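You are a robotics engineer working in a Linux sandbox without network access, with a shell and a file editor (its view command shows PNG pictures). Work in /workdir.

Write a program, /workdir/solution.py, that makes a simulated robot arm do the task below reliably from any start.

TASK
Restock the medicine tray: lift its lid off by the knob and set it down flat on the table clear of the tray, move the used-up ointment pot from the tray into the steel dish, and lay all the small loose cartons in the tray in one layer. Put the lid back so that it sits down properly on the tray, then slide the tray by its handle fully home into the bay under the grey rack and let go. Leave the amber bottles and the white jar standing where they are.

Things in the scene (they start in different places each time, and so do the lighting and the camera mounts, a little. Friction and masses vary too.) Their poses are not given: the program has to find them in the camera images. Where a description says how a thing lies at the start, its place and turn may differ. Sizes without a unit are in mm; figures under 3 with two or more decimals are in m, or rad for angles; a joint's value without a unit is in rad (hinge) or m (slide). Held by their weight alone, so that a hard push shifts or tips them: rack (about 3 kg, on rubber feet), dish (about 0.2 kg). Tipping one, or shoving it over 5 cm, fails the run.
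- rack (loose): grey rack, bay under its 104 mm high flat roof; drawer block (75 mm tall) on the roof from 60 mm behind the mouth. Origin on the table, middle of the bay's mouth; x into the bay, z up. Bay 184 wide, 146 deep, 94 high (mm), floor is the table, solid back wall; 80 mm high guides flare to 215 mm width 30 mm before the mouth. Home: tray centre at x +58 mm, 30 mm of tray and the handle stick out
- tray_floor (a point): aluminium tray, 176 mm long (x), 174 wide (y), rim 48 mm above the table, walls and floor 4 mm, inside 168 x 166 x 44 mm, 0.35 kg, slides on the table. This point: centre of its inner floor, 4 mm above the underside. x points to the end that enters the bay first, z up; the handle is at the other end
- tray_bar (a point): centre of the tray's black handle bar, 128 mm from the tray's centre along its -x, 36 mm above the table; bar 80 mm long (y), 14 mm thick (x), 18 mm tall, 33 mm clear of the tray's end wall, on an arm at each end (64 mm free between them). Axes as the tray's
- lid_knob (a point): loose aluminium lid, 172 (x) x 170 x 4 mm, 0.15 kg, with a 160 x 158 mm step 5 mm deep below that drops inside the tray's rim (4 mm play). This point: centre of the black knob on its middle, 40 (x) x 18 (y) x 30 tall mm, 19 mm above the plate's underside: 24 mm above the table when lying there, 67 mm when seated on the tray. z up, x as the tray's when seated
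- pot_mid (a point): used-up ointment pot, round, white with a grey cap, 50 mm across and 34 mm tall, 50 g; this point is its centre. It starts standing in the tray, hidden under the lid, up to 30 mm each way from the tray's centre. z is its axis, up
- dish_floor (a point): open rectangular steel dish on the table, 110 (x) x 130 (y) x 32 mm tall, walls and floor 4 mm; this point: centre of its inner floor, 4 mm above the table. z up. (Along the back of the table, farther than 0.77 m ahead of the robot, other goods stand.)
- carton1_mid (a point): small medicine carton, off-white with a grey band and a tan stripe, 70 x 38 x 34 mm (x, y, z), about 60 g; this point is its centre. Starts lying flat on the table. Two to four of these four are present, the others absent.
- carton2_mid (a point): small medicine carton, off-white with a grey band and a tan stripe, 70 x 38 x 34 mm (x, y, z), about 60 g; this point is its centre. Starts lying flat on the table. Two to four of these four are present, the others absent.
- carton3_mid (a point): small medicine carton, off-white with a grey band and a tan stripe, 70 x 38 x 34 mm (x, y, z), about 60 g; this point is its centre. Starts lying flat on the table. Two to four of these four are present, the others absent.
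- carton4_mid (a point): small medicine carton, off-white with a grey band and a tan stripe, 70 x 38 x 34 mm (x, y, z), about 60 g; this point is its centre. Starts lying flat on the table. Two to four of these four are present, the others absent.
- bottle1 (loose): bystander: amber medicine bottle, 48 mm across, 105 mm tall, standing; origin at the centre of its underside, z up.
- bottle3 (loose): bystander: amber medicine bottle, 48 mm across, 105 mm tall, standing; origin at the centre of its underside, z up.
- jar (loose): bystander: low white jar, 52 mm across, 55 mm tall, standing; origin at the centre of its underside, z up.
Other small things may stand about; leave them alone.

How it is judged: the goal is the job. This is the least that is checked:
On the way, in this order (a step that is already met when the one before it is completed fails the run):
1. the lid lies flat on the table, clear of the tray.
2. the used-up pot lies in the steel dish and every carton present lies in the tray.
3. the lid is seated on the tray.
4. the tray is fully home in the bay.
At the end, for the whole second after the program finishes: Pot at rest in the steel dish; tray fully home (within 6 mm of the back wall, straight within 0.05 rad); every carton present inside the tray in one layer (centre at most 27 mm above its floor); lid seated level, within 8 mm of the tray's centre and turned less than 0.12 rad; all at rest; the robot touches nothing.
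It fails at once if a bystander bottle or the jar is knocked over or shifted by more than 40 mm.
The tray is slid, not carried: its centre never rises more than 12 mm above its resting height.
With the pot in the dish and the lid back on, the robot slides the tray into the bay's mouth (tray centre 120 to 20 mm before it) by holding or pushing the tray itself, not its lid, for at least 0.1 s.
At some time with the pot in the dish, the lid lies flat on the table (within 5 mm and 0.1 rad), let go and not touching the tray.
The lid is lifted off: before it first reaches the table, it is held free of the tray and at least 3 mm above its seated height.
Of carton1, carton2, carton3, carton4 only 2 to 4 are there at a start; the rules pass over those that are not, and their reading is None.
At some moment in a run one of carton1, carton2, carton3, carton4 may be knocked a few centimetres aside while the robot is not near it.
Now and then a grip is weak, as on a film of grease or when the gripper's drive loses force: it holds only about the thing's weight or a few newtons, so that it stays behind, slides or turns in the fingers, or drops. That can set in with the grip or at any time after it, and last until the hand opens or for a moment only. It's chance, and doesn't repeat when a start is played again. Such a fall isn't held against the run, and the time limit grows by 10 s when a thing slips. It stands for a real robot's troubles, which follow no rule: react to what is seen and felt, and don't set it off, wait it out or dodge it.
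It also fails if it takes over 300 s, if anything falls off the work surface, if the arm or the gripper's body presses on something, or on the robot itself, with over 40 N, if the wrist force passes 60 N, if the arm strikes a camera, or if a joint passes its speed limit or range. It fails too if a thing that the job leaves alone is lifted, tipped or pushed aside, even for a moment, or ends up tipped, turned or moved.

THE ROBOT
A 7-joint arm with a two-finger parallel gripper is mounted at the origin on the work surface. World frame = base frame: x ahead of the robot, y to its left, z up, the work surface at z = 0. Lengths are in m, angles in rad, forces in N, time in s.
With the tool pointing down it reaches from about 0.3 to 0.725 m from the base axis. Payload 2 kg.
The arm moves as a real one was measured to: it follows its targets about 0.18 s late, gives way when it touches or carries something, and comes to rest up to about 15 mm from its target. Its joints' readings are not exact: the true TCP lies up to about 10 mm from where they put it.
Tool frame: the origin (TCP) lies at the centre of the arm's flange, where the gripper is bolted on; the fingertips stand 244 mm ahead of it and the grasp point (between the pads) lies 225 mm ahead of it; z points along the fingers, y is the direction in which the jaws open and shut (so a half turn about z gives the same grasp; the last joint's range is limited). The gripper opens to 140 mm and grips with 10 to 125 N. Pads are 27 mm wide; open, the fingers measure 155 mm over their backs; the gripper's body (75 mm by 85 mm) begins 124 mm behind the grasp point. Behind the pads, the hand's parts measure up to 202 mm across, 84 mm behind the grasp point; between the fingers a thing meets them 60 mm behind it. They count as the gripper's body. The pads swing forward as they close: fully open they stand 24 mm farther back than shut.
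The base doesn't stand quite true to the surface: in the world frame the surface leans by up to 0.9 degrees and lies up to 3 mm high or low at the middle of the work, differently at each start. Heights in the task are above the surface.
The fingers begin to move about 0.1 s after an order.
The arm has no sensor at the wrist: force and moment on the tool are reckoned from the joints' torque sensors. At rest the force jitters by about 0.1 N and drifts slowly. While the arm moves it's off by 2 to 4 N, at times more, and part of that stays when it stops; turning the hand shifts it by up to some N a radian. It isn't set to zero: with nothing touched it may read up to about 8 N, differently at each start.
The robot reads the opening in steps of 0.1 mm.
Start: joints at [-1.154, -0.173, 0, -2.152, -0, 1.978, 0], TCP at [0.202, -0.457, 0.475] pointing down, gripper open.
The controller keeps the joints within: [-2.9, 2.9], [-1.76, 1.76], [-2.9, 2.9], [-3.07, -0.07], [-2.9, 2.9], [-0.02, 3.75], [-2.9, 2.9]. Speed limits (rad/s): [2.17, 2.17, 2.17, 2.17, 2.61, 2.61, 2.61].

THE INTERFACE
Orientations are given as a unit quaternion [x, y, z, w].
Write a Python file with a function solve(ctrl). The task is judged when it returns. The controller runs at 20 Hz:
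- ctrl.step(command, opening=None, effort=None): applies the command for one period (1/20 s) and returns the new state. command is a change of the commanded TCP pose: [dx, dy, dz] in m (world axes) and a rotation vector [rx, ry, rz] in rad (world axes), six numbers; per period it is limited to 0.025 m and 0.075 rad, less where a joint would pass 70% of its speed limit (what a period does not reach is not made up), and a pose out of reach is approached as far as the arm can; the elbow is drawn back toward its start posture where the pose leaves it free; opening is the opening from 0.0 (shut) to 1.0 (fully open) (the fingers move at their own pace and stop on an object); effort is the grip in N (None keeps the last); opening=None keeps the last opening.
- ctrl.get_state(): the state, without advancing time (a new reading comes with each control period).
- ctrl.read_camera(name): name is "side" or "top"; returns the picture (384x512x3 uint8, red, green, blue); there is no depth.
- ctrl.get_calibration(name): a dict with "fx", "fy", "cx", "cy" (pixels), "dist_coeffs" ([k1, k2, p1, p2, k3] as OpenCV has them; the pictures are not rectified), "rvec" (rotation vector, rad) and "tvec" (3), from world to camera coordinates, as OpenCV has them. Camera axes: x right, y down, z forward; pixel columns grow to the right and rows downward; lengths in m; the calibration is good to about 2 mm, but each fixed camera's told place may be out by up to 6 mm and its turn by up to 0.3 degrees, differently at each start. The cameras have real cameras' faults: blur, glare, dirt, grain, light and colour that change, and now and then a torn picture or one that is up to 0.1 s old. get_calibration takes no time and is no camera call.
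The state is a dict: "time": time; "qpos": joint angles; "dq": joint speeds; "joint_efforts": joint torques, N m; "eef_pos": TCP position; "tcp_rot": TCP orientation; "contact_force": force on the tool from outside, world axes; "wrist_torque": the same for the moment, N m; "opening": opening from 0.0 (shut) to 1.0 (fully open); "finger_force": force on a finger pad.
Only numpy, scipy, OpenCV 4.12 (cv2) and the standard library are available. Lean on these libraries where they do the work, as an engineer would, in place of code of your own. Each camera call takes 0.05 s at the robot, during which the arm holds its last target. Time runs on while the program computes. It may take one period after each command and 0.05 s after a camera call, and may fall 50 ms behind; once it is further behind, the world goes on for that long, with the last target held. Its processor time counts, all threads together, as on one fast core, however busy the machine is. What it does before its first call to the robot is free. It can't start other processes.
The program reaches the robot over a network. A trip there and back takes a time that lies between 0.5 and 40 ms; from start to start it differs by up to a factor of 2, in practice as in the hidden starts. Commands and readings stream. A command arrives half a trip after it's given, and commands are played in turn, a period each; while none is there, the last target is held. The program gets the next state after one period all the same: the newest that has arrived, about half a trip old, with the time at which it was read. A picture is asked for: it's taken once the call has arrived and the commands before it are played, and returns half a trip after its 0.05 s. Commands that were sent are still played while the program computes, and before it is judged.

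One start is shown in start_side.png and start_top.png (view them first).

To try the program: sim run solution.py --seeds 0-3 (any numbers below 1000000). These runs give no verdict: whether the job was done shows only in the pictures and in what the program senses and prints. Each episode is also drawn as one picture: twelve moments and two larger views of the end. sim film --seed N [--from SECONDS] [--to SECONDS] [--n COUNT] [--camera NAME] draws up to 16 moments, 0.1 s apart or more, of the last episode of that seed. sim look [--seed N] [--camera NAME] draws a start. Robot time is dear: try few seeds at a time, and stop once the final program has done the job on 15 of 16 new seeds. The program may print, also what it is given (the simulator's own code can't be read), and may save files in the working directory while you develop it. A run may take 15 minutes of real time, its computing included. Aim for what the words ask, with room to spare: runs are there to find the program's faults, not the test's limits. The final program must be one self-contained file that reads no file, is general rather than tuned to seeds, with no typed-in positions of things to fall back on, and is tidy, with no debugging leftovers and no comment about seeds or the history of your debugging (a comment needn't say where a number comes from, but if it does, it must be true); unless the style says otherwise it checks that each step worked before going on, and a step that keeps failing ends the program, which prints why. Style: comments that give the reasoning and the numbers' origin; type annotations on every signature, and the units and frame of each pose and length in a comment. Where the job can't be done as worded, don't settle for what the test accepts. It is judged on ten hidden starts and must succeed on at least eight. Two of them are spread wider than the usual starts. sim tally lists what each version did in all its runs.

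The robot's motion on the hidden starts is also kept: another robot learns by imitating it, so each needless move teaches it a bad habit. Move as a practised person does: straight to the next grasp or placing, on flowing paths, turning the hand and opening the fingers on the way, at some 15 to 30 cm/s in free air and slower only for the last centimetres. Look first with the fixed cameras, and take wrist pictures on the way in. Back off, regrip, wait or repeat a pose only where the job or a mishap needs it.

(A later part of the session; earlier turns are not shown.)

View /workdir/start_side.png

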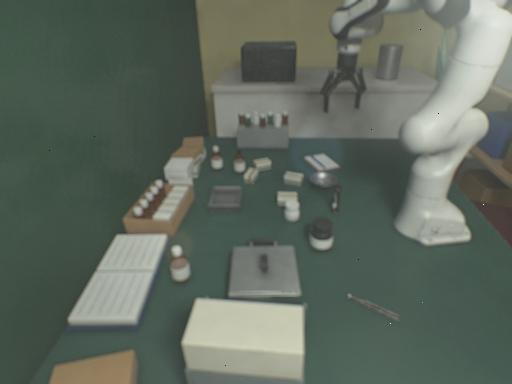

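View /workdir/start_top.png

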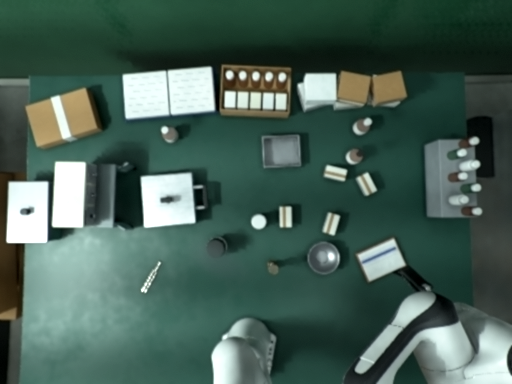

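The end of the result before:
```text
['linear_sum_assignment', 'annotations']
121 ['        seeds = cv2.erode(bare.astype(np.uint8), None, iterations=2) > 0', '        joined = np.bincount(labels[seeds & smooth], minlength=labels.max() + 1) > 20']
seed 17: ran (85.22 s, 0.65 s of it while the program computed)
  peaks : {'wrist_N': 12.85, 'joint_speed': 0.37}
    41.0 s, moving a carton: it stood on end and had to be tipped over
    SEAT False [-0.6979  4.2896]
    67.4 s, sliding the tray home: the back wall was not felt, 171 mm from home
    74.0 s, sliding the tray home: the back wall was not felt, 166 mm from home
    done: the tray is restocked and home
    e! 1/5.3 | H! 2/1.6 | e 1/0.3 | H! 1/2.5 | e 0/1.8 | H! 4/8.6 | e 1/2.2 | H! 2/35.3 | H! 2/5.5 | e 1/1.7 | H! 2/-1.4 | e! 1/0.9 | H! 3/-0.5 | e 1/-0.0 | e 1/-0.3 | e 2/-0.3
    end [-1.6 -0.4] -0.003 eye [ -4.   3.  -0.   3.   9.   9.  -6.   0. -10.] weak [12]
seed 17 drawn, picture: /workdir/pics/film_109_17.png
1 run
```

```bash
cd /workdir; python3 dev/pp.py 17; python3 - <<'E'
import pickle,numpy as np
np.set_printoptions(precision=4,suppress=True,linewidth=200)
d=pickle.load(open('data/r17.pkl','rb'))
for p in d['pics']: print('%.1f'%p['state']['time'],p['name'],p['rack'],p['tray'],p['pose'],p['off'][:3],round(p['state']['finger_force']),round(p['state']['opening']*140,1))
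E
```

View /tmp/m0.png

```text
4.6 learn [0. 0. 1.] surprise -5.3 sd 6.5
5.2 learn [ 1.  -0.4  0. ] surprise -5.5 sd 7.1
5.2 learn [ 1.  -0.3  0. ] surprise 7.5 sd 2.4
9.1 learn [0. 0. 0.] surprise -1.5 sd 6.7
9.1 learn [0.2 0.2 0. ] surprise 0.9 sd 6.5
9.1 learn [ 1. -0.  0.] surprise -9.2 sd 3.2
26.3 learn [-0.   0.9  0. ] surprise 1.9 sd 3.2
29.3 learn [ 0.  -0.8  0. ] surprise 18.9 sd 3.4
37.4 learn [0. 0. 0.] surprise -5.8 sd 8.0
44.1 learn [-0.   0.9  0. ] surprise 1.3 sd 2.6
52.5 learn [0. 0. 0.] surprise 1.3 sd 6.1
55.8 learn [0. 0. 1.] surprise -0.9 sd 3.3
56.4 learn [-0.  1.  0.] surprise 0.4 sd 2.4
0.2 top None None [ 0.2026 -0.4576  0.232  -1.154 ] [ 0.0012  0.0074 -0.003 ] 0 140.0
0.4 side None None [ 0.2026 -0.4576  0.232  -1.1539] [ 0.0012  0.0074 -0.003 ] 0 140.0
4.8 top [0.5413 0.4096 1.5381] [0.5127 0.2094 1.5811] [ 0.519   0.2065  0.0602 -1.5629] [-0.006   0.0031 -0.0082] 0 71.1
5.2 side [0.5413 0.4096 1.5381] [0.5127 0.2094 1.5811] [ 0.5188  0.2062  0.0638 -1.5623] [-0.006   0.0031 -0.0082] 60 15.5
9.0 top [0.5413 0.4096 1.5381] [0.5127 0.2094 1.5811] [ 0.2643  0.4935  0.0239 -0.2485] [-0.0069  0.0049 -0.0093] 40 16.5
9.1 side [0.5413 0.4096 1.5381] [0.5127 0.2094 1.5811] [ 0.2649  0.4942  0.0262 -0.2516] [-0.0069  0.0049 -0.0093] 0 39.3
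12.3 top [0.5413 0.4096 1.5381] [0.5086 0.2086 1.5823] [ 0.4877  0.1787  0.0203 -0.2624] [-0.0069  0.0057 -0.0081] 0 74.0
15.6 top [0.5413 0.4096 1.5381] [0.5086 0.2086 1.5823] [ 0.6486 -0.1281  0.0249 -0.1316] [-0.0025  0.0042 -0.0064] 41 47.4
18.1 top [0.5413 0.4096 1.5381] [0.5086 0.2086 1.5823] [ 0.5118 -0.279   0.016   0.2401] [-0.0021  0.0018 -0.0058] 0 78.0
21.1 side [0.5413 0.4096 1.5381] [0.5082 0.2087 1.5809] [0.4774 0.2372 0.0975 0.0084] [-0.0075  0.006  -0.0084] 42 35.8
22.3 top [0.5413 0.4096 1.5381] [0.5082 0.2087 1.5809] [0.4812 0.2411 0.0339 0.0135] [-0.0075  0.0061 -0.0084] 43 35.8
24.2 top [0.5413 0.4096 1.5381] [0.5082 0.2087 1.5809] [ 0.4688 -0.1096  0.1028 -0.1782] [-0.0041  0.0032 -0.0067] 0 78.0
26.1 top [0.5413 0.4096 1.5381] [0.5082 0.2087 1.5809] [ 0.3783 -0.3186  0.0152 -0.2986] [-0.0028  0.0004 -0.0058] 0 78.0
29.3 side [0.5413 0.4096 1.5381] [0.5081 0.2087 1.5807] [0.5585 0.2372 0.0947 0.0081] [-0.007   0.0079 -0.0083] 35 37.0
33.3 top [0.5413 0.4096 1.5381] [0.5081 0.2087 1.5807] [ 0.3334 -0.2285  0.1858  0.0158] [-0.0028  0.0018 -0.0063] 34 36.4
33.5 side [0.5413 0.4096 1.5381] [0.5081 0.2087 1.5807] [ 0.3347 -0.2281  0.186   0.0186] [-0.0028  0.0018 -0.0063] 34 36.4
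35.9 side [0.5413 0.4096 1.5381] [0.5082 0.2087 1.5813] [0.5581 0.2382 0.0954 0.0097] [-0.007   0.0079 -0.0083] 34 36.4
37.4 top [0.5413 0.4096 1.5381] [0.5082 0.2087 1.5813] [0.5561 0.2387 0.0296 0.0128] [-0.0071  0.0079 -0.0083] 18 37.3
43.9 top [0.5413 0.4096 1.5381] [0.5082 0.2087 1.5813] [ 0.4024  0.0632  0.1448 -0.103 ] [-0.0064  0.0053 -0.0065] 0 0.0
44.1 side [0.5413 0.4096 1.5381] [0.5082 0.2087 1.5813] [ 0.4032  0.0627  0.1448 -0.1045] [-0.0064  0.0053 -0.0065] 0 0.0
45.3 top [0.5413 0.4096 1.5381] [0.508  0.2087 1.5794] [ 0.4455 -0.1393  0.149  -0.8123] [-0.0028  0.0043 -0.0045] 0 78.0
47.6 top [0.5413 0.4096 1.5381] [0.508  0.2087 1.5794] [ 0.4424 -0.3811  0.0122 -1.6629] [ 0.0003  0.0015 -0.0021] 0 78.0
50.9 side [0.5413 0.4096 1.5381] [0.5082 0.2087 1.581 ] [0.5171 0.1642 0.0974 0.007 ] [-0.0066  0.0076 -0.0078] 35 36.4
52.4 top [0.5413 0.4096 1.5381] [0.5082 0.2087 1.581 ] [0.5195 0.166  0.0235 0.0115] [-0.0066  0.0076 -0.0078] 36 36.4
56.1 top [0.5413 0.4096 1.5381] [0.5082 0.2087 1.581 ] [ 0.2692  0.4938  0.0195 -0.249 ] [-0.0134  0.0069 -0.0113] 0 72.0
60.2 top [0.5413 0.4096 1.5381] [0.5086 0.2085 1.5824] [ 0.5195  0.2014  0.0642 -1.5618] [-0.0071  0.008  -0.0082] 61 15.5
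60.4 side [0.5413 0.4096 1.5381] [0.5086 0.2085 1.5824] [ 0.5178  0.2017  0.0653 -1.5607] [-0.0071  0.008  -0.0082] 0 35.5
63.2 top [0.5413 0.4096 1.5381] [0.5086 0.2085 1.5824] [ 0.3328 -0.2292  0.1427 -1.5511] [-0.0021  0.0022 -0.0038] 0 35.5
63.3 side [0.5413 0.4096 1.5381] [0.5086 0.2085 1.5824] [ 0.3338 -0.229   0.1427 -1.5489] [-0.0021  0.0022 -0.0038] 0 35.5
66.3 top [0.5413 0.4096 1.5381] [0.5096 0.2096 1.5824] [0.5178 0.0747 0.023  0.0097] [-0.0053  0.007  -0.0069] 0 36.6
67.6 top [0.5413 0.4096 1.5381] [0.5403 0.2963 1.5213] [ 0.5423  0.1695  0.0262 -0.0552] [-0.0064  0.008  -0.0078] 40 12.5
70.3 top [0.5413 0.4096 1.5381] [0.5403 0.2963 1.5213] [ 0.3562 -0.1914  0.1436 -0.0394] [-0.0025  0.0029 -0.0042] 0 23.5
70.5 side [0.5413 0.4096 1.5381] [0.5403 0.2963 1.5213] [ 0.3572 -0.1914  0.1433 -0.0381] [-0.0025  0.0029 -0.0042] 0 23.5
73.4 top [0.5191 0.4196 1.6027] [0.5408 0.2989 1.5078] [ 0.54    0.1647  0.0241 -0.0621] [-0.0064  0.0079 -0.0078] 0 37.5
74.6 top [0.5191 0.4196 1.6027] [0.5344 0.296  1.538 ] [ 0.5341  0.1515  0.0253 -0.0343] [-0.0063  0.0078 -0.0077] 62 11.5
77.3 top [0.5191 0.4196 1.6027] [0.5344 0.296  1.538 ] [ 0.357  -0.1899  0.1437 -0.0254] [-0.0026  0.0029 -0.0042] 0 23.5
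77.5 side [0.5191 0.4196 1.6027] [0.5344 0.296  1.538 ] [ 0.3579 -0.1899  0.1434 -0.0242] [-0.0026  0.003  -0.0042] 0 23.5
80.3 top [0.5192 0.4285 1.6396] [0.5315 0.2882 1.5253] [ 0.533   0.1541  0.0239 -0.0453] [-0.0063  0.0078 -0.0077] 0 36.6
83.1 top [0.5192 0.4285 1.6396] [0.5315 0.2882 1.5253] [0.5333 0.3481 0.0282 0.0655] [-0.0088  0.0091 -0.0097] 41 12.5
```

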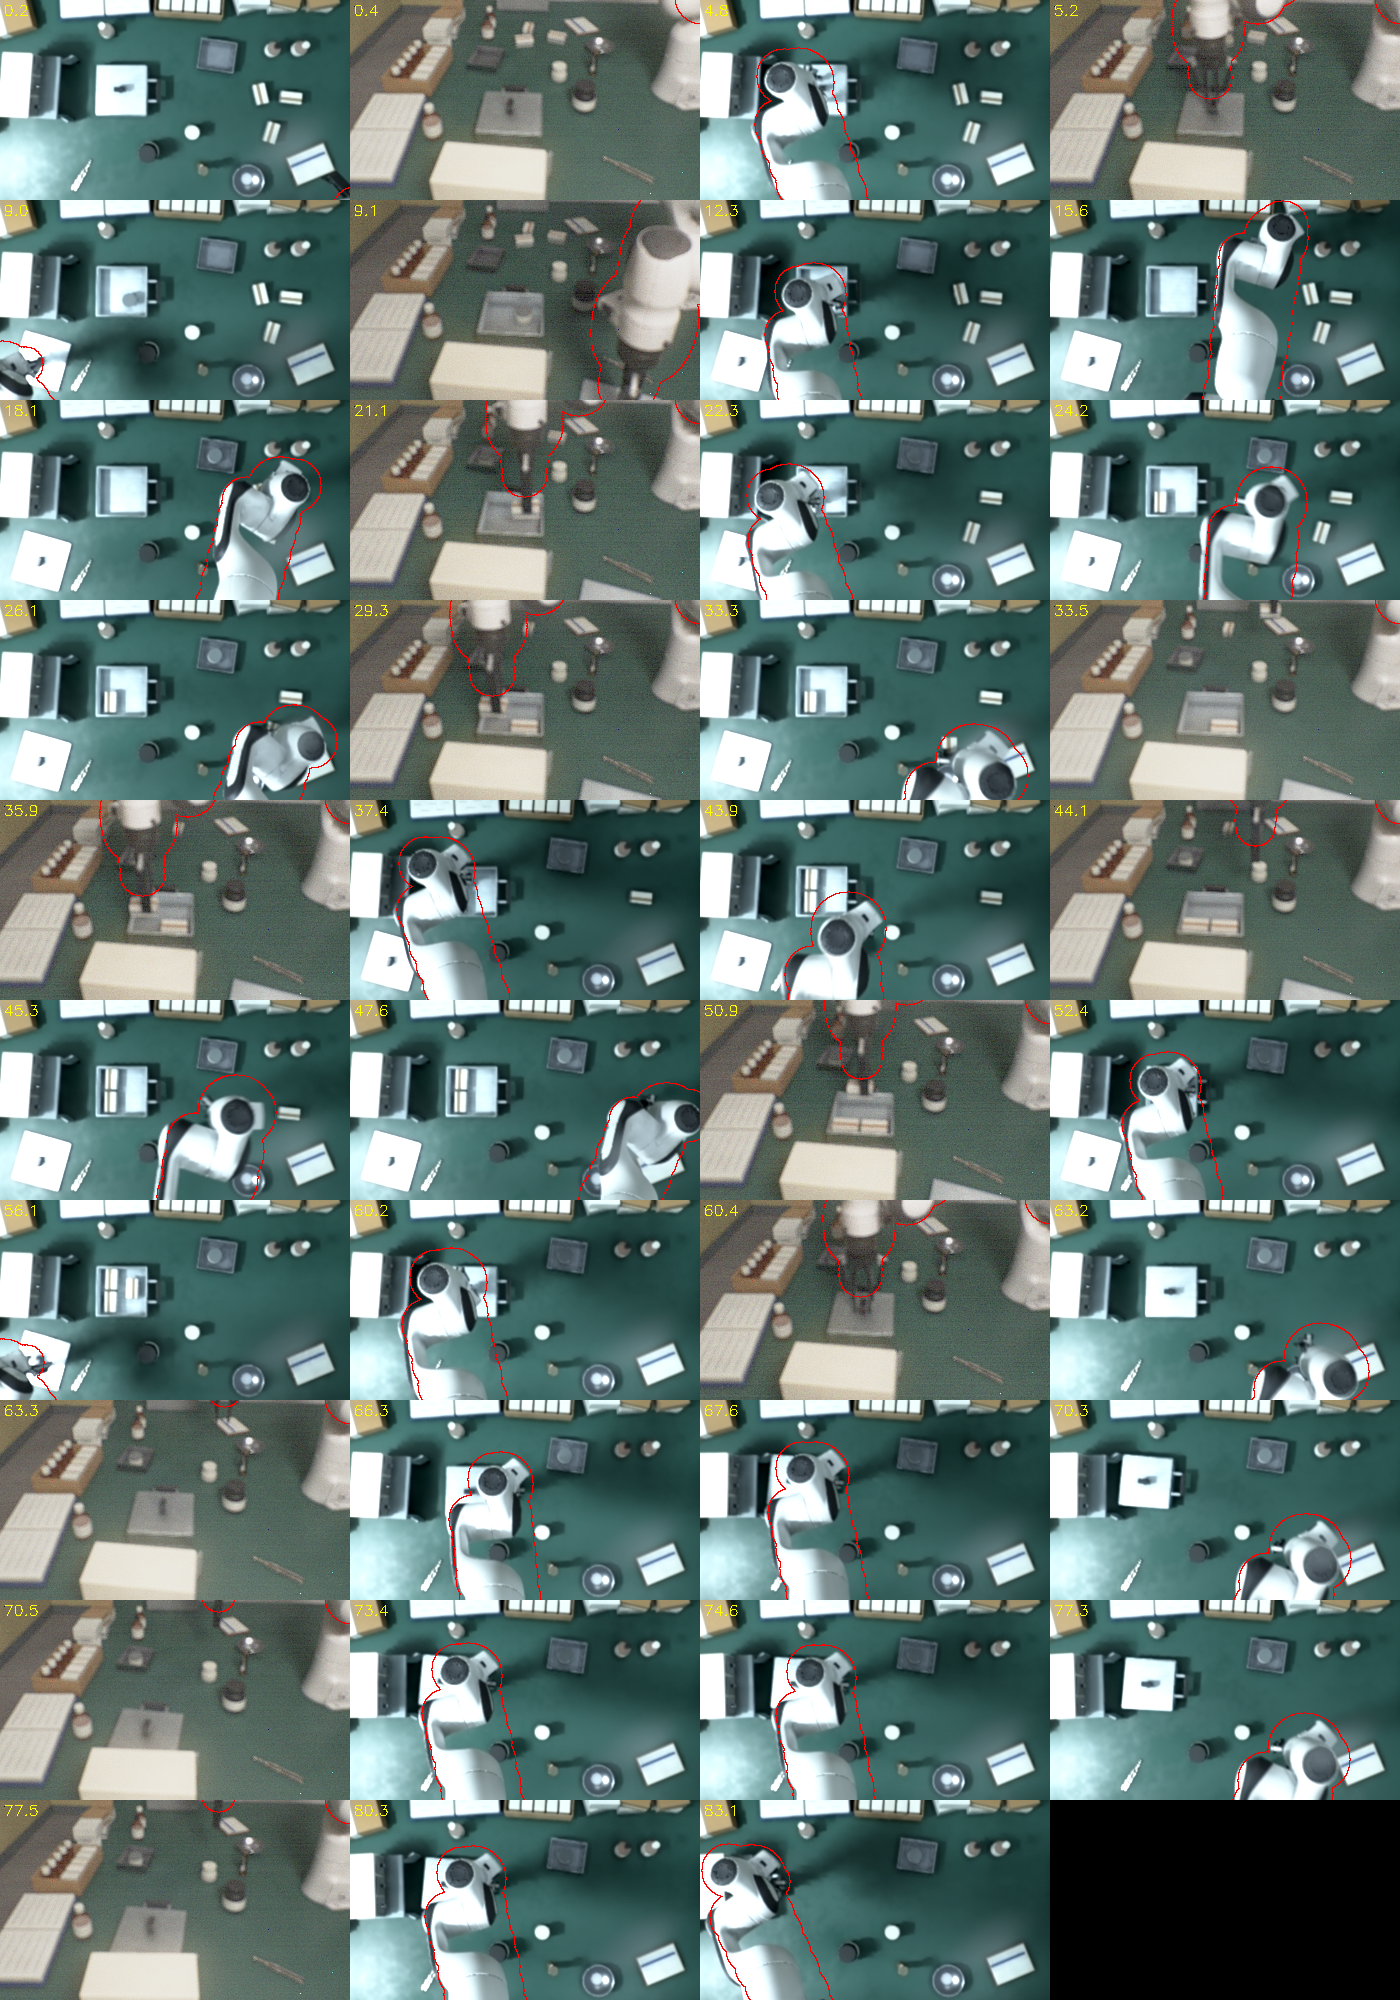

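```bash
cd /workdir; cat dev/th.py; cd dev; python3 - <<'E'
import pickle
from p1 import *
np.set_printoptions(precision=0,suppress=True,linewidth=250)
d=pickle.load(open('../data/r17.pkl','rb')); c=Camera(d['cal']['side']); ims=[]
for p in d['pics']:
    if p['name']=='side' and round(p['state']['time']) in (21,29,36,51):
        c.centre=p['centre']; h=p['pose']+p['off']; v=View(c,[p['rgb']],p['balls'])
        for dz in (.02,.025,.03):
            r=find_held_carton(v,h[[0,1,3]],h[2]+dz); print(p['state']['time'],dz,None if r is None else (r-h[:2])*1e3)
        al=np.arange(-0.07, 0.0701, 0.001); R=tan_ridge(v,h[[0,1,3]],h[2]+.025,al,np.arange(-0.033, 0.0331, 0.003)); row=R[abs(al)<.045].sum(0).argmax(); print(row,R[::3,row]*1e3)
        ims.append(cv2.resize(cv2.getRectSubPix(p['rgb'][...,::-1].copy(),(80,70),tuple(c.project([h[:3]])[0])),None,fx=6,fy=6,interpolation=cv2.INTER_CUBIC))
cv2.imwrite('/tmp/m0.png',np.hstack(ims))
E
```

View /tmp/m0.png

```text
import pickle,glob,sys
from p1 import *
ims=[];lids=[]
def crop(c,p,P,w,h,k,pts):
    cc=c.project([P])[0].round(); o=cv2.resize(cv2.getRectSubPix(p['rgb'][...,::-1].copy(),(w,h),tuple(cc)),None,fx=k,fy=k,interpolation=cv2.INTER_CUBIC)
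    if len(pts):
      for u in c.project(pts): cv2.circle(o,tuple(np.round((u-cc+(w/2,h/2))*k-.5).astype(int)),1,(0,0,255),-1)
    return o
for s in sys.argv[1:]:
    d=pickle.load(open(f'data/r{s}.pkl','rb')); P=d['pics']; c=Camera(d['cal']['side']); V=lambda p:View(c,[p['rgb']],p['balls']); t0=P[2]['tray']; align_side_camera(V(P[1]),t0)
    for p in P:
        if p['name']=='side' and p['hold'] and .03<p['hold']<.042:
            h=p['pose']+p['off']; z=h[2]+.025; r=find_held_carton(V(p),h[[0,1,3]],z)
            o=crop(c,p,[*h[:2],z],51,35,4,[] if r is None else to_world([*r,h[3]],[(x,y,z) for x in(-.035,.035) for y in(-.019,0,.019)]))
            ims.append(cv2.putText(o,'%s %d %s'%(s,p['state']['time'],'-' if r is None else round(1e3*heading(h[3])@(r-h[:2]))),(0,12),0,.45,(0,255,255)))
    ct=Camera(d['cal']['top'])
    for p in P[3:]:
        h=p['pose']+p['off']
        if p['name']=='top' and h[2]<.03:
            f=View(ct,[p['rgb']],p['balls']).fit(h[[0,1,3]],LID_LYING_EDGES,(6,3,2))
            lids.append(cv2.putText(crop(ct,p,h[:3],68,68,3,to_world(f.pose,LID_LYING_EDGES[::2,:3])),'%s %.2f %.2f %.1f %.3f'%(s,*f[1:],f.pose[2]-h[3]),(0,12),0,.4,(255,0,255))); break
while len(ims)%8: ims.append(ims[0]*0)
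while len(lids)%8: lids.append(lids[0]*0)
cv2.imwrite('/tmp/m1.png',np.vstack([np.hstack(L[i:i+8]) for L in(ims,lids) for i in range(0,len(L),8)]))
21.1083 0.02 [-2. -0.]
21.1083 0.025 [-2. -0.]
21.1083 0.03 [-1. -0.]
11 [ 12.  17. -25. -60. -55. -17.  13.   8.   3.  -2.   6.  30.  40.  45.  57.  66.  62.  50.  35.  14. -26. -39. -37. -67. -34.  44.  74.  68.  52.  35.  27.  43.  56.  44.  30.  20.  -7.  -9.  18.  24.  16.  -4. -10.  -6.  -2.  11.   9.]
29.3083 0.02 [3. 0.]
29.3083 0.025 [2. 0.]
29.3083 0.03 [2. 0.]
9 [-11.  -3.  -4.  -4.   9.  15.  17.   5. -10.  -8.   7.  21.  34.  29.  33.  51.  59.  48.  23.   2.  19.  65.  35. -28. -33.  21.  51.  58.  41.  38.  54.  77.  77.  73.  69.  52.  33.   5. -14.  38.  46. -12. -74. -65. -15. -24. -19.]
35.9167 0.02 None
35.9167 0.025 None
35.9167 0.03 None
10 [ -3. -14. -23. -11.   1.   5.   9.   4.  -4.   3.  12.  21.  39.  47.  39.  27.  13.   2.  17.  49.  28. -16. -34.   2.  26.  44.  50.  61.  61.  74.  70.  63.  69.  75.  62.  53.  57.   5. -48. -71. -44. -16. -16. -17.  -1.  19.  32.]
50.85 0.02 None
50.85 0.025 None
50.85 0.03 None
4 [ 43.  16.   3.  -3.   0. -18. -38. -36. -42. -29. -12. -14.  17.  57.  57.  43.  60.  61.  29. -10. -41. -21. -21. -13.  -4.   5.  33.  32.  31.  34.  30.  26.  37.  62.  77.  84.  80.  64.  32.   3.  30.  72.  69.  -4. -72. -50. -34.]
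```

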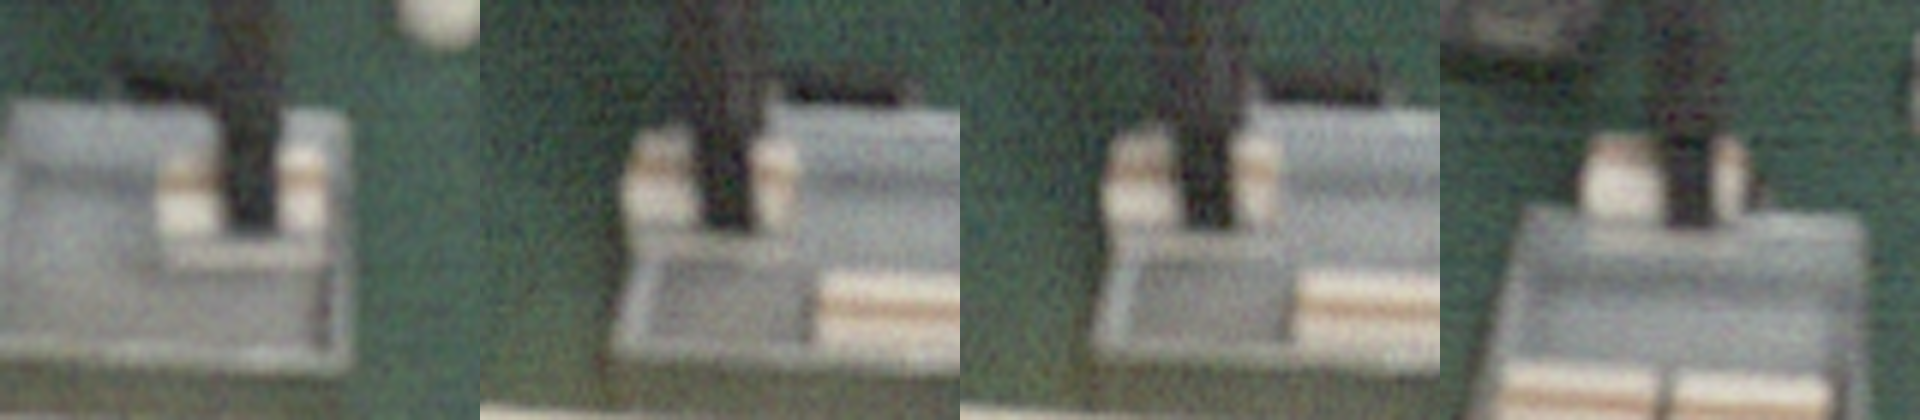

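```bash
cd /workdir/dev; cat > tc.py <<'E'
import pickle,glob
from p1 import *
for f in sorted(glob.glob('../data/r*.pkl')):
  d=pickle.load(open(f,'rb')); c=Camera(d['cal']['side'])
  for p in d['pics']:
    if p['name']=='side' and p.get('hold') and .03<p['hold']<.042 and 'centre' in p and p['pose'][2]<.13:
        c.centre=p['centre']; h=p['pose']+p['off']; v=View(c,[p['rgb']],p['balls']); o=[]
        for dz in np.arange(.02,.0321,.001):
            r=find_held_carton(v,h[[0,1,3]],h[2]+dz); o.append('  -' if r is None else '%3.0f'%(heading(h[3])@(r-h[:2])*1e3))
        print('%-10s %3.0f'%(f[8:],p['state']['time']),''.join(o))
E
python3 tc.py
```

```text
r0.pkl      25  13 13 13 13 13 14 14 13 13 13 13 13 13
r0.pkl      35  11 12 10 11  9 10 11  9  9 10  8  9  8
r0.pkl      43  -2 -2 -2 -3 -3 -3 -3 -3 -3 -2 -3 -3 -3
r1.pkl      22   5  6  7  5  6  5  5  4  5  5  4  5  4
r1.pkl      30  -5 -4 -5 -5 -6 -5 -6 -6 -7 -6 -6 -7 -6
r10.pkl     21  -3 -2 -2 -1 -2 -1 -1 -2 -1 -2 -1 -1 -2
r10.pkl     27   -  -  -  -  -  -  -  -  -  -  -  -  -
r10.pkl     32  -2 -2 -2 -2 -2 -2 -2 -2 -2 -2 -1 -2 -1
r10.pkl     40   2  2  2  2  2  2  2  1  1  1  1  1  1
r10.pkl     50   0  1  0  1  0  1  2  1  2  1  2  1  2
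r10.pkl     58   2  1  1  0  1  0  0  0  0  1  0  0  0
r100.pkl    27  -5 -5 -5 -5 -5 -5 -5 -5 -4 -5 -5 -4 -5
r100.pkl    35   0  0  0  0 -1 -1  0 -1 -1 -2 -1 -1 -1
r100.pkl    44  -2 -2 -2 -2 -2 -2 -2 -2 -2 -2  - -3  -
r101.pkl    28  -4 -4 -4 -4 -5 -4 -4 -4 -4 -5 -4 -5 -5
r101.pkl    36  -0 -0  2  0  1 -1  0  1 -1  0 -2 -1  0
r101.pkl    46  -0  1 -0  1 -0  1 -0 -0  0  0  0  0  1
r101.pkl    56 -18-19-18-19-18-19-18-20-19-18-19-18-20
r102.pkl    28 -13-13-13-13-13-13-13-13-13-13-13-12-12
r102.pkl    38   1 -0 -0 -0  0  0  0  0  0 -1  0  0 -1
r102.pkl    46  -1 -0 -1 -0 -1  0 -1 -1  0 -1  0 -1  0
r102.pkl    55  -7 -4 -2 -6 -3 -7 -4 -7 -5 -4 -6 -4 -6
r103.pkl    23  -5 -5 -5 -5 -5 -5 -5 -5 -5 -4 -5 -4 -5
r103.pkl    32   0  0  0  1  0  0  0  0  0  0  0  1  1
r103.pkl    40   0  1  1  1  1  1  1  1  2  1  2  0  1
r103.pkl    48  -3 -4 -4 -5 -4 -5 -5 -5 -5 -5 -4 -5 -5
r104.pkl    23  -7 -7 -7 -7 -7 -8 -8 -8 -8 -9 -9 -9 -9
r104.pkl    31  -3  4 -2  4 -2 -2 -1 -1 -1 -1 -0 -0  3
r105.pkl    22  -6 -6 -6 -5 -5 -6 -6 -6 -6 -6 -6 -5 -5
r105.pkl    31  -4 -4 -4 -3 -4 -3 -3 -4 -4 -4 -4 -3 -4
r105.pkl    40   2  1  1  1  1  2  1  2  2  1  2  1  1
r105.pkl    49  -2  -  - -2  - -1  - -0 -0 -1 -1 -2 -2
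r106.pkl    23   5  3  3  2  2  2  0  1  1  1  2  1  1
r106.pkl    32   3  0  1  2  1  1  2  2  2  4  4  3  3
r106.pkl    41   1  0  0  0  0  0  0  0 -1 -2 -1 -2 -2
r106.pkl    50   -  -  -  -  -  -  -  -  -  -  -  -  -
r107.pkl    21  -3 -3 -3 -3 -2 -2 -2 -2 -2 -2 -2 -2 -2
r107.pkl    32   1  0  0  0  0  0  0  0  0  0  0  0  0
r108.pkl    22  -0 -0 -0  0  0  0  0  0  0  0  0  0  0
r108.pkl    30  -2 -2 -3 -2 -2 -3 -2 -3 -3 -2 -3 -3 -3
r108.pkl    39  -2 -1 -3 -2 -3 -2 -1 -2 -1 -2 -1 -2 -1
r108.pkl    48  -1 -0 -1 -0 -1 -1 -0 -1 -1 -1 -1 -1 -1
r11.pkl     22  -3 -3 -3 -3 -3 -3 -3 -2 -4 -3 -5 -4 -4
r11.pkl     38  -1 -2 -1 -0 -2 -1 -2 -1 -1 -2 -1 -1 -0
r11.pkl     47   3 -0  2 -0  1  0  0  3  0  1 -1  0 -3
r11.pkl     56   6  1  6  1  4  7  2  5  0  3  0  1  3
r12.pkl     20  -8 -8 -8 -8 -9 -9 -9 -9-10 -9 -9 -9 -9
r12.pkl     21 -11-11-10-10 -9-10-10-10-11-11-10-10-10
r12.pkl     22 -10-11-11-10-10-11-10-10-10-11-11-10-10
r12.pkl     36  -7 -7 -8 -8 -8 -8 -9 -9 -9 -9 -9 -9 -8
r12.pkl     45  -4 -4 -4 -3 -3 -3 -3 -3 -4 -4 -5 -5 -5
r12.pkl     54  -6 -8 -7 -9 -7 -9 -7 -6 -8 -7 -9 -8-10
r15.pkl     31  -1 -1 -1 -1 -1 -1 -1 -1 -1 -1 -1 -1 -1
r15.pkl     40   4  4  3  3  3  2  2  1  1  2  1  2  2
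r16.pkl     22  -8 -8 -7 -8 -8 -7 -7 -7 -7 -6 -7 -7 -7
r16.pkl     30   1  1  1  1  1  1  1  1  1  1  1  1  1
r16.pkl     38  -2 -2 -2 -2 -2 -2 -2 -2 -2 -2 -2 -3 -3
r17.pkl     21  -2 -3 -1 -2 -3 -2 -3 -1 -2 -3 -1 -2 -1
r17.pkl     29   3  6  2  4  -  2  4 17  2  -  2  3 17
r17.pkl     36   -  -  -  -  -  -  -  -  -  -  -  -  -
r17.pkl     51   -  -  -  -  -  -  -  -  -  -  -  -  -
r18.pkl     23  -5 -7 -6 -6 -7 -7 -7 -7 -6 -8 -7 -7 -7
r18.pkl     32  15 15 15 15 14 14 14 14 14 13 13 12 12
r19.pkl     21 -30-30-28-30-30-28-30-30-30-30-30-30-30
r19.pkl     27   -  -  -  -  -  -  -  -  -  -  -  -  -
r19.pkl     31  -2 -4 -3 -3 -4 -4 -5 -5 -5 -6 -6 -6 -6
r19.pkl     36   -  -  -  -  -  -  -  -  -  -  -  -  -
r19.pkl     39  -2 -1 -4 -2 -1 -4 -2 -5 -4 -2 -5 -4 -6
r2.pkl      29   4  5  2  3  4  2  2  3  1  1  0  0  0
r2.pkl      37   2  0  0  1 -1 -1 -2 -2 -1 -3 -2 -2 -2
r2.pkl      45   3  1  2  0  0  1  0  0 -2 -2 -1 -1 -1
r20.pkl     31   4  4  4  5  3  4  3  4  4  4  5  4  5
r20.pkl     41  -4 -3 -4 -4 -4 -4 -3 -4 -4 -4 -4 -3 -4
r20.pkl     51   1  2  1  2  2  2  2  2  3  2  3  2  3
r21.pkl     31  -2 -2  0 -0 -0 -2 -1  0 -3 -2 -4 -4 -3
r21.pkl     40   -  -  -  -  -  -  -  -  -  -  -  -  -
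r22.pkl     20 -10-10-10 -9 -9 -9 -9 -8 -8 -9 -8 -8 -8
r22.pkl     28  -6 -6 -5 -6 -5 -5 -5 -5 -5 -5 -6 -6 -5
r22.pkl     36   3  3  3  4  4  4  4  4  5  5  4  4  4
r22.pkl     45 -10-10-10-10-10-10-10-10-10 -9-10 -9-10
r24.pkl     43   1  0  0  0  0  0  0 -1 -1 -1 -0 -0 -1
r24.pkl     49  -2 -3 -2 -3 -2 -2 -3 -2 -2 -3 -2 -1 -3
r24.pkl     58  -3 -5 -4 -4 -5 -5 -6 -6 -5 -6 -5 -6 -5
r3.pkl      30  -0 -2 -1  0 -2 -1 -3 -2 -1 -3 -2 -3 -2
r3.pkl      40 -31-30-30-30-30-30-30-30-30-30-30-30-29
r37.pkl     22  -6 -6 -6 -6 -6 -6 -6 -7 -7 -8 -8 -8 -9
r37.pkl     32  -3 -2 -4 -4 -6 -5 -5 -7 -6 -6 -8 -8 -7
r37.pkl     41 -16-16-16-16-15-16-15-15-15-15-15-14-15
r4.pkl      30   3  3  3  3  3  3  4  4  4  3  3  3  2
r4.pkl      41   4  4  4  4  4  3  3  3  2  2  2  1  1
r4.pkl      51  -3 -3 -3  - -2 -2 -3 -3 -3 -4 -4 -4 -4
r5.pkl      21   6  6  6  7  6  6  7  6  7  5  5  6  3
r5.pkl      31   -  -  -  -  -  -  -  -  -  -  -  -  -
r6.pkl      29  -7 -7 -7 -7 -7 -7 -8 -7 -7 -8 -8 -8 -8
r6.pkl      38   6  7  5  6  6  5  5  4  5  5  4  4  4
r6.pkl      48  -4 -5 -5 -5 -5 -5 -6 -5 -6 -6 -6 -5 -5
r7.pkl      25  -2 -2 -2 -2 -2 -2 -2 -2 -2 -2 -2 -2 -2
r7.pkl      34  -7 -7 -7 -7 -7 -7 -7 -8 -8 -8 -8 -8 -8
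r7.pkl      43  -1 -1 -1 -1 -2 -2 -2 -2 -2 -2 -2 -2 -2
r8.pkl      22  -2 -2 -2 -2 -2 -2 -2 -2 -2 -2 -2 -3 -3
r8.pkl      31  -8 -9 -9-10-10-10-10-10-10-11-11-11-11
r8.pkl      39  -2 -0 -0 -1  0 -2  0  0 -2  0 -2  0 -2
r8.pkl      48  -6 -8 -6 -9 -8 -6 -8 -6 -9 -7 -6 -9 -7
r9.pkl      22 -14-13-14-15-13-14-13-14-14-13-14-12-13
r9.pkl      32  -0 -0 -1 -1 -2 -1 -1  0 -1 -1  0 -1  0
r9.pkl      40   0  2  1  1  1  2  1  1  1  0  1  1  2
r9.pkl      49   6  6  5  4  6  5  4  5  4  5  5  5  4
```

```bash
cd /workdir; python3 dev/th.py 19 3 37 101 18 102; python3 -c "
import cv2; a=cv2.imread('/tmp/m1.png'); cv2.imwrite('/tmp/m1.png',a[:420])
import pickle,numpy as np
np.set_printoptions(precision=3,suppress=True)
for s in (19,3):
  for p in pickle.load(open(f'data/r{s}.pkl','rb'))['pics']:
    if p['hold'] and .03<p['hold']<.042 or 18<p['state']['time']<44: print(s,'%.1f'%p['state']['time'],p['name'],p['pose'],p['hold'])
"
```

View /tmp/m1.png

```text
19 18.3 top [ 0.458 -0.191  0.015  0.586] None
19 21.3 side [ 0.476  0.299  0.095 -0.091] 0.0368
19 23.1 top [ 0.507  0.298  0.025 -0.089] None
19 25.2 top [ 0.459 -0.098  0.101 -0.116] None
19 27.1 top [ 0.437 -0.325  0.013 -0.131] None
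19 27.4 side [ 0.437 -0.323  0.017 -0.132] 0.0364
19 30.6 side [ 0.556  0.292  0.094 -0.092] 0.0364
19 32.0 top [ 0.561  0.291  0.025 -0.089] None
19 34.0 top [ 0.546 -0.057  0.101 -0.845] None
19 35.8 top [ 0.543 -0.267  0.013 -1.299] None
19 36.1 side [ 0.543 -0.266  0.017 -1.3  ] 0.0364
19 38.7 side [ 0.511  0.222  0.096 -0.095] 0.0364
19 40.4 top [ 0.513  0.223  0.022 -0.086] None
19 43.9 top [ 0.283  0.478  0.014 -0.349] None
3 20.7 top [ 0.578  0.001  0.014 -0.002] None
3 23.7 top [ 0.683 -0.156  0.021 -0.08 ] None
3 26.6 top [ 0.56  -0.424  0.013 -1.187] None
3 30.3 side [ 0.473  0.277  0.092 -0.123] 0.0363
3 31.9 top [ 0.474  0.279  0.021 -0.119] None
3 34.2 top [ 0.392 -0.111  0.15  -0.334] None
3 36.4 top [ 0.348 -0.35   0.013 -0.466] None
3 39.9 side [ 0.483  0.204  0.089 -0.118] 0.0363
3 41.3 top [ 0.494  0.203  0.022 -0.12 ] None
```

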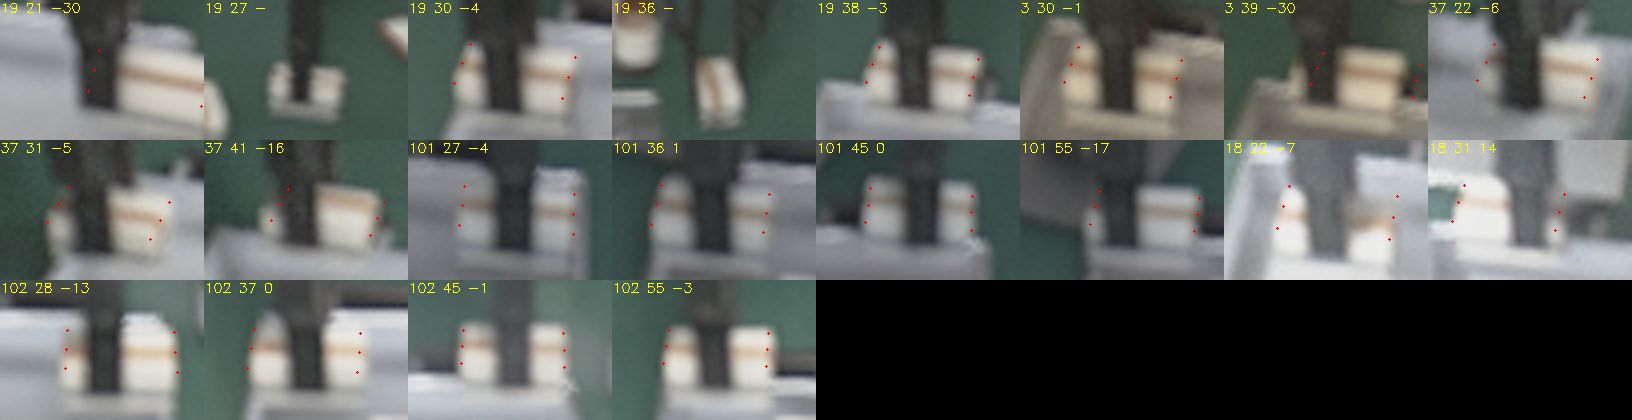

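```bash
cd /workdir/dev; python3 - <<'E'
from ed import sub
sub('p1.py',"from scipy.optimize import linear_sum_assignment\n","",
'''def find_held_carton(view: View, hand: Vector, z: float) -> Array | None:
    """Centre (x, y) of the carton in the fingers, by its tan stripe; hand is their flat pose and
    z the height of the carton's top."""
''','''def stripe_shift(view: View, hand: Vector, z: float) -> float | None:
    """How far along the pads the tan stripe of the carton in the fingers is from their middle;
    hand is their flat pose and z the height of the carton's top."""
''',
'''    return to_world(hand, (shifts[best] - slant * (aside - np.clip(aside, -0.005, 0.005)), 0))
''','''    return float(shifts[best] - slant * (aside - np.clip(aside, -0.005, 0.005)))


def find_held_carton(view: View, hand: Vector, z: float) -> Array | None:
    """Centre (x, y) of the carton in the fingers; hand and z are as for stripe_shift.

    Grain can mislead one reading, so several are taken a fraction of a pixel apart."""
    shifts = [stripe_shift(view, hand, z + up) for up in np.linspace(-0.002, 0.002, 5)]
    shifts = [shift for shift in shifts if shift is not None]
    return to_world(hand, (np.median(shifts), 0)) if len(shifts) >= 3 else None
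''',
"        seeds = cv2.erode(","        cores = cv2.erode(","labels[seeds & smooth]","labels[cores & smooth]")
sub('p3.py',
"""        depth = to_local(self.rack, arm.pose())[0] - BAR_X + 0.03 + TRAY[0] / 2
""","""        # It needs a run of 50 mm to line up before the guides, which stand out by 30 mm.
        depth = to_local(self.rack, arm.pose())[0] - BAR_X + TRAY[0] / 2 + 0.08
""","np.append((depth + 0.02) * heading","np.append(depth * heading")
E
python3 tc.py | grep r17; python3 - <<'E'
import pickle,time
from p1 import *
d=pickle.load(open('../data/r17.pkl','rb')); c=Camera(d['cal']['side']); p=d['pics'][9]; v=View(c,[p['rgb']],p['balls']); h=p['pose']
t=time.process_time(); print(find_held_carton(v,h[[0,1,3]],h[2]+.018), time.process_time()-t)
E
cd ..; awk 'length>118' dev/p?.py
```

```text
r17.pkl     21  -2 -2 -2 -2 -2 -2 -2 -2 -2 -2 -2 -1 -1
r17.pkl     29   4  4  4  3  3  4  3  3  3  2  2  2  2
r17.pkl     36   -  -  -  -  -  -  -  -  -  -  -  -  -
r17.pkl     51   -  -  -  -  -  -  -  -  -  -  -  -  -
[0.47442882 0.2371682 ] 0.018528659999999975
            if min(apart(pose, slot) for slot in slots) > 0.008 and self.plan_grasp(stray, slides=SLIDES).score > -0.002:
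L=[l for l in d['log'] if a<=l[5]['time']<=b]; g=lambda k:np.array([l[5][k] for l in L]); c=lambda i:np.array([l[i] for l in L]); t=g('time')
plot(t,[('xy',c(1)[:,:2]),('z',np.c_[c(0)[:,2],c(1)[:,2]]*1e3),('late',c(2)[:,:3]*1e3),('rot',c(2)[:,3:]),('speed',np.linalg.norm(np.gradient(c(1)[:,:3],t,axis=0),axis=1)),('F',g('contact_force')),('op,ff',np.c_[np.minimum(g('opening')*140,90),g('finger_force')])],'/tmp/p.png',H=150)
        v=View(Camera(d['cal'][p['name']]),[p['rgb']],p['balls']); o=p['rgb'][...,::-1].copy(); o[cv2.dilate(v.hidden,None)>v.hidden]=(0,0,255)
```

```bash
cd /workdir/dev; python3 - <<'E'
from ed import sub
sub('p3.py',"""            stray = Thing(pose, CARTON, FLOOR)
            if min(apart(pose, slot) for slot in slots) > 0.008 and self.plan_grasp""","""            stray, astray = Thing(pose, CARTON, FLOOR), min(apart(pose, slot) for slot in slots)
            if astray > 0.008 and self.plan_grasp""")
E
cd ..; cat dev/p1.py dev/p2.py dev/p3.py > solution.py; sim run solution.py --seeds 200-203
```

```text
seed 200: ran (48.62 s, 0.41 s of it while the program computed)
  peaks (forces smoothed over 0.04 s; joint_speed as a share of its limit): {'wrist_N': 10.98, 'joint_speed': 0.5}
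  printed:
    done: the tray is restocked and home
seed 201: ran (68.23 s, 0.33 s of it while the program computed)
  peaks (forces smoothed over 0.04 s; joint_speed as a share of its limit): {'wrist_N': 9.52, 'joint_speed': 0.46}
  printed:
    50.9 s, putting the lid back: the lid may not have sat down
    done: the tray is restocked and home
seed 202: ran (60.38 s, 0.36 s of it while the program computed)
  peaks (forces smoothed over 0.04 s; joint_speed as a share of its limit): {'wrist_N': 8.55, 'joint_speed': 0.53}
  printed:
    48.9 s, putting the lid back: the lid may not have sat down
    done: the tray is restocked and home
seed 203: ran (49.37 s, 0.32 s of it while the program computed)
  peaks (forces smoothed over 0.04 s; joint_speed as a share of its limit): {'wrist_N': 11.24, 'joint_speed': 0.57}
  printed:
    done: the tray is restocked and home
seed 200 drawn, picture: /workdir/pics/film_113_200.png
seed 201 drawn, picture: /workdir/pics/film_113_201.png
seed 202 drawn, picture: /workdir/pics/film_113_202.png
seed 203 drawn, picture: /workdir/pics/film_113_203.png
4 run
```

View /workdir/pics/film_113_201.png

```bash
cd /workdir; sim film --seed 201 --from 47 --to 63 --n 16 --camera side; sim film --help; python3 -c "
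import cv2; print(cv2.imread('pics/film_113_201.png').shape)"
```

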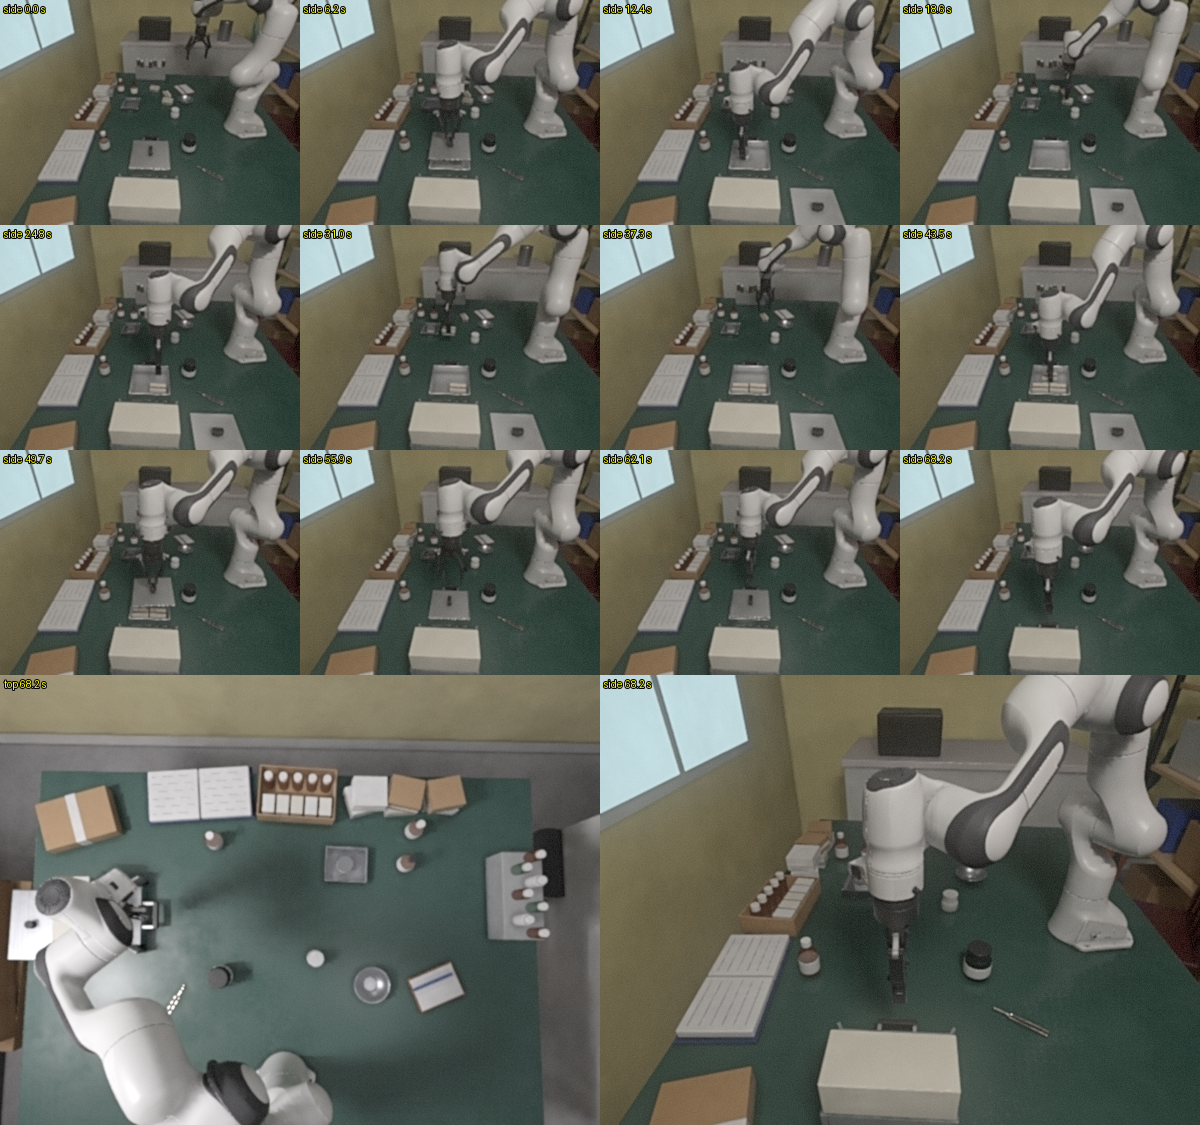

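```text
picture: /workdir/pics/part_2_201.png
usage: sim film [-h] [--seed SEED] [--from START] [--to STOP] [--n N]
                [--camera CAMERA]

options:
  -h, --help       show this help message and exit
  --seed SEED
  --from START
  --to STOP
  --n N
  --camera CAMERA
(1125, 1200, 3)
```

```bash
cd /workdir; cat > dev/fr.py <<'E'
import subprocess,cv2,numpy as np
def frame(seed,t,cam):
    o=subprocess.run(f'sim film --seed {seed} --from {t} --to {t+.01} --n 1 --camera {cam}',shell=True,capture_output=True,text=True)
    return cv2.imread(o.stdout.split()[-1])
E
cd dev; python3 - <<'E'
import os; from fr import *; os.chdir('..')
print(frame(201,53.6,'top').shape)
E
sim film --seed 201 --from 50 --to 53.6 --n 2 --camera top | cut -d' ' -f2 | xargs file
```

```text
(450, 1200, 3)
xargs: failed to run command ‘file’: No such file or directory
```

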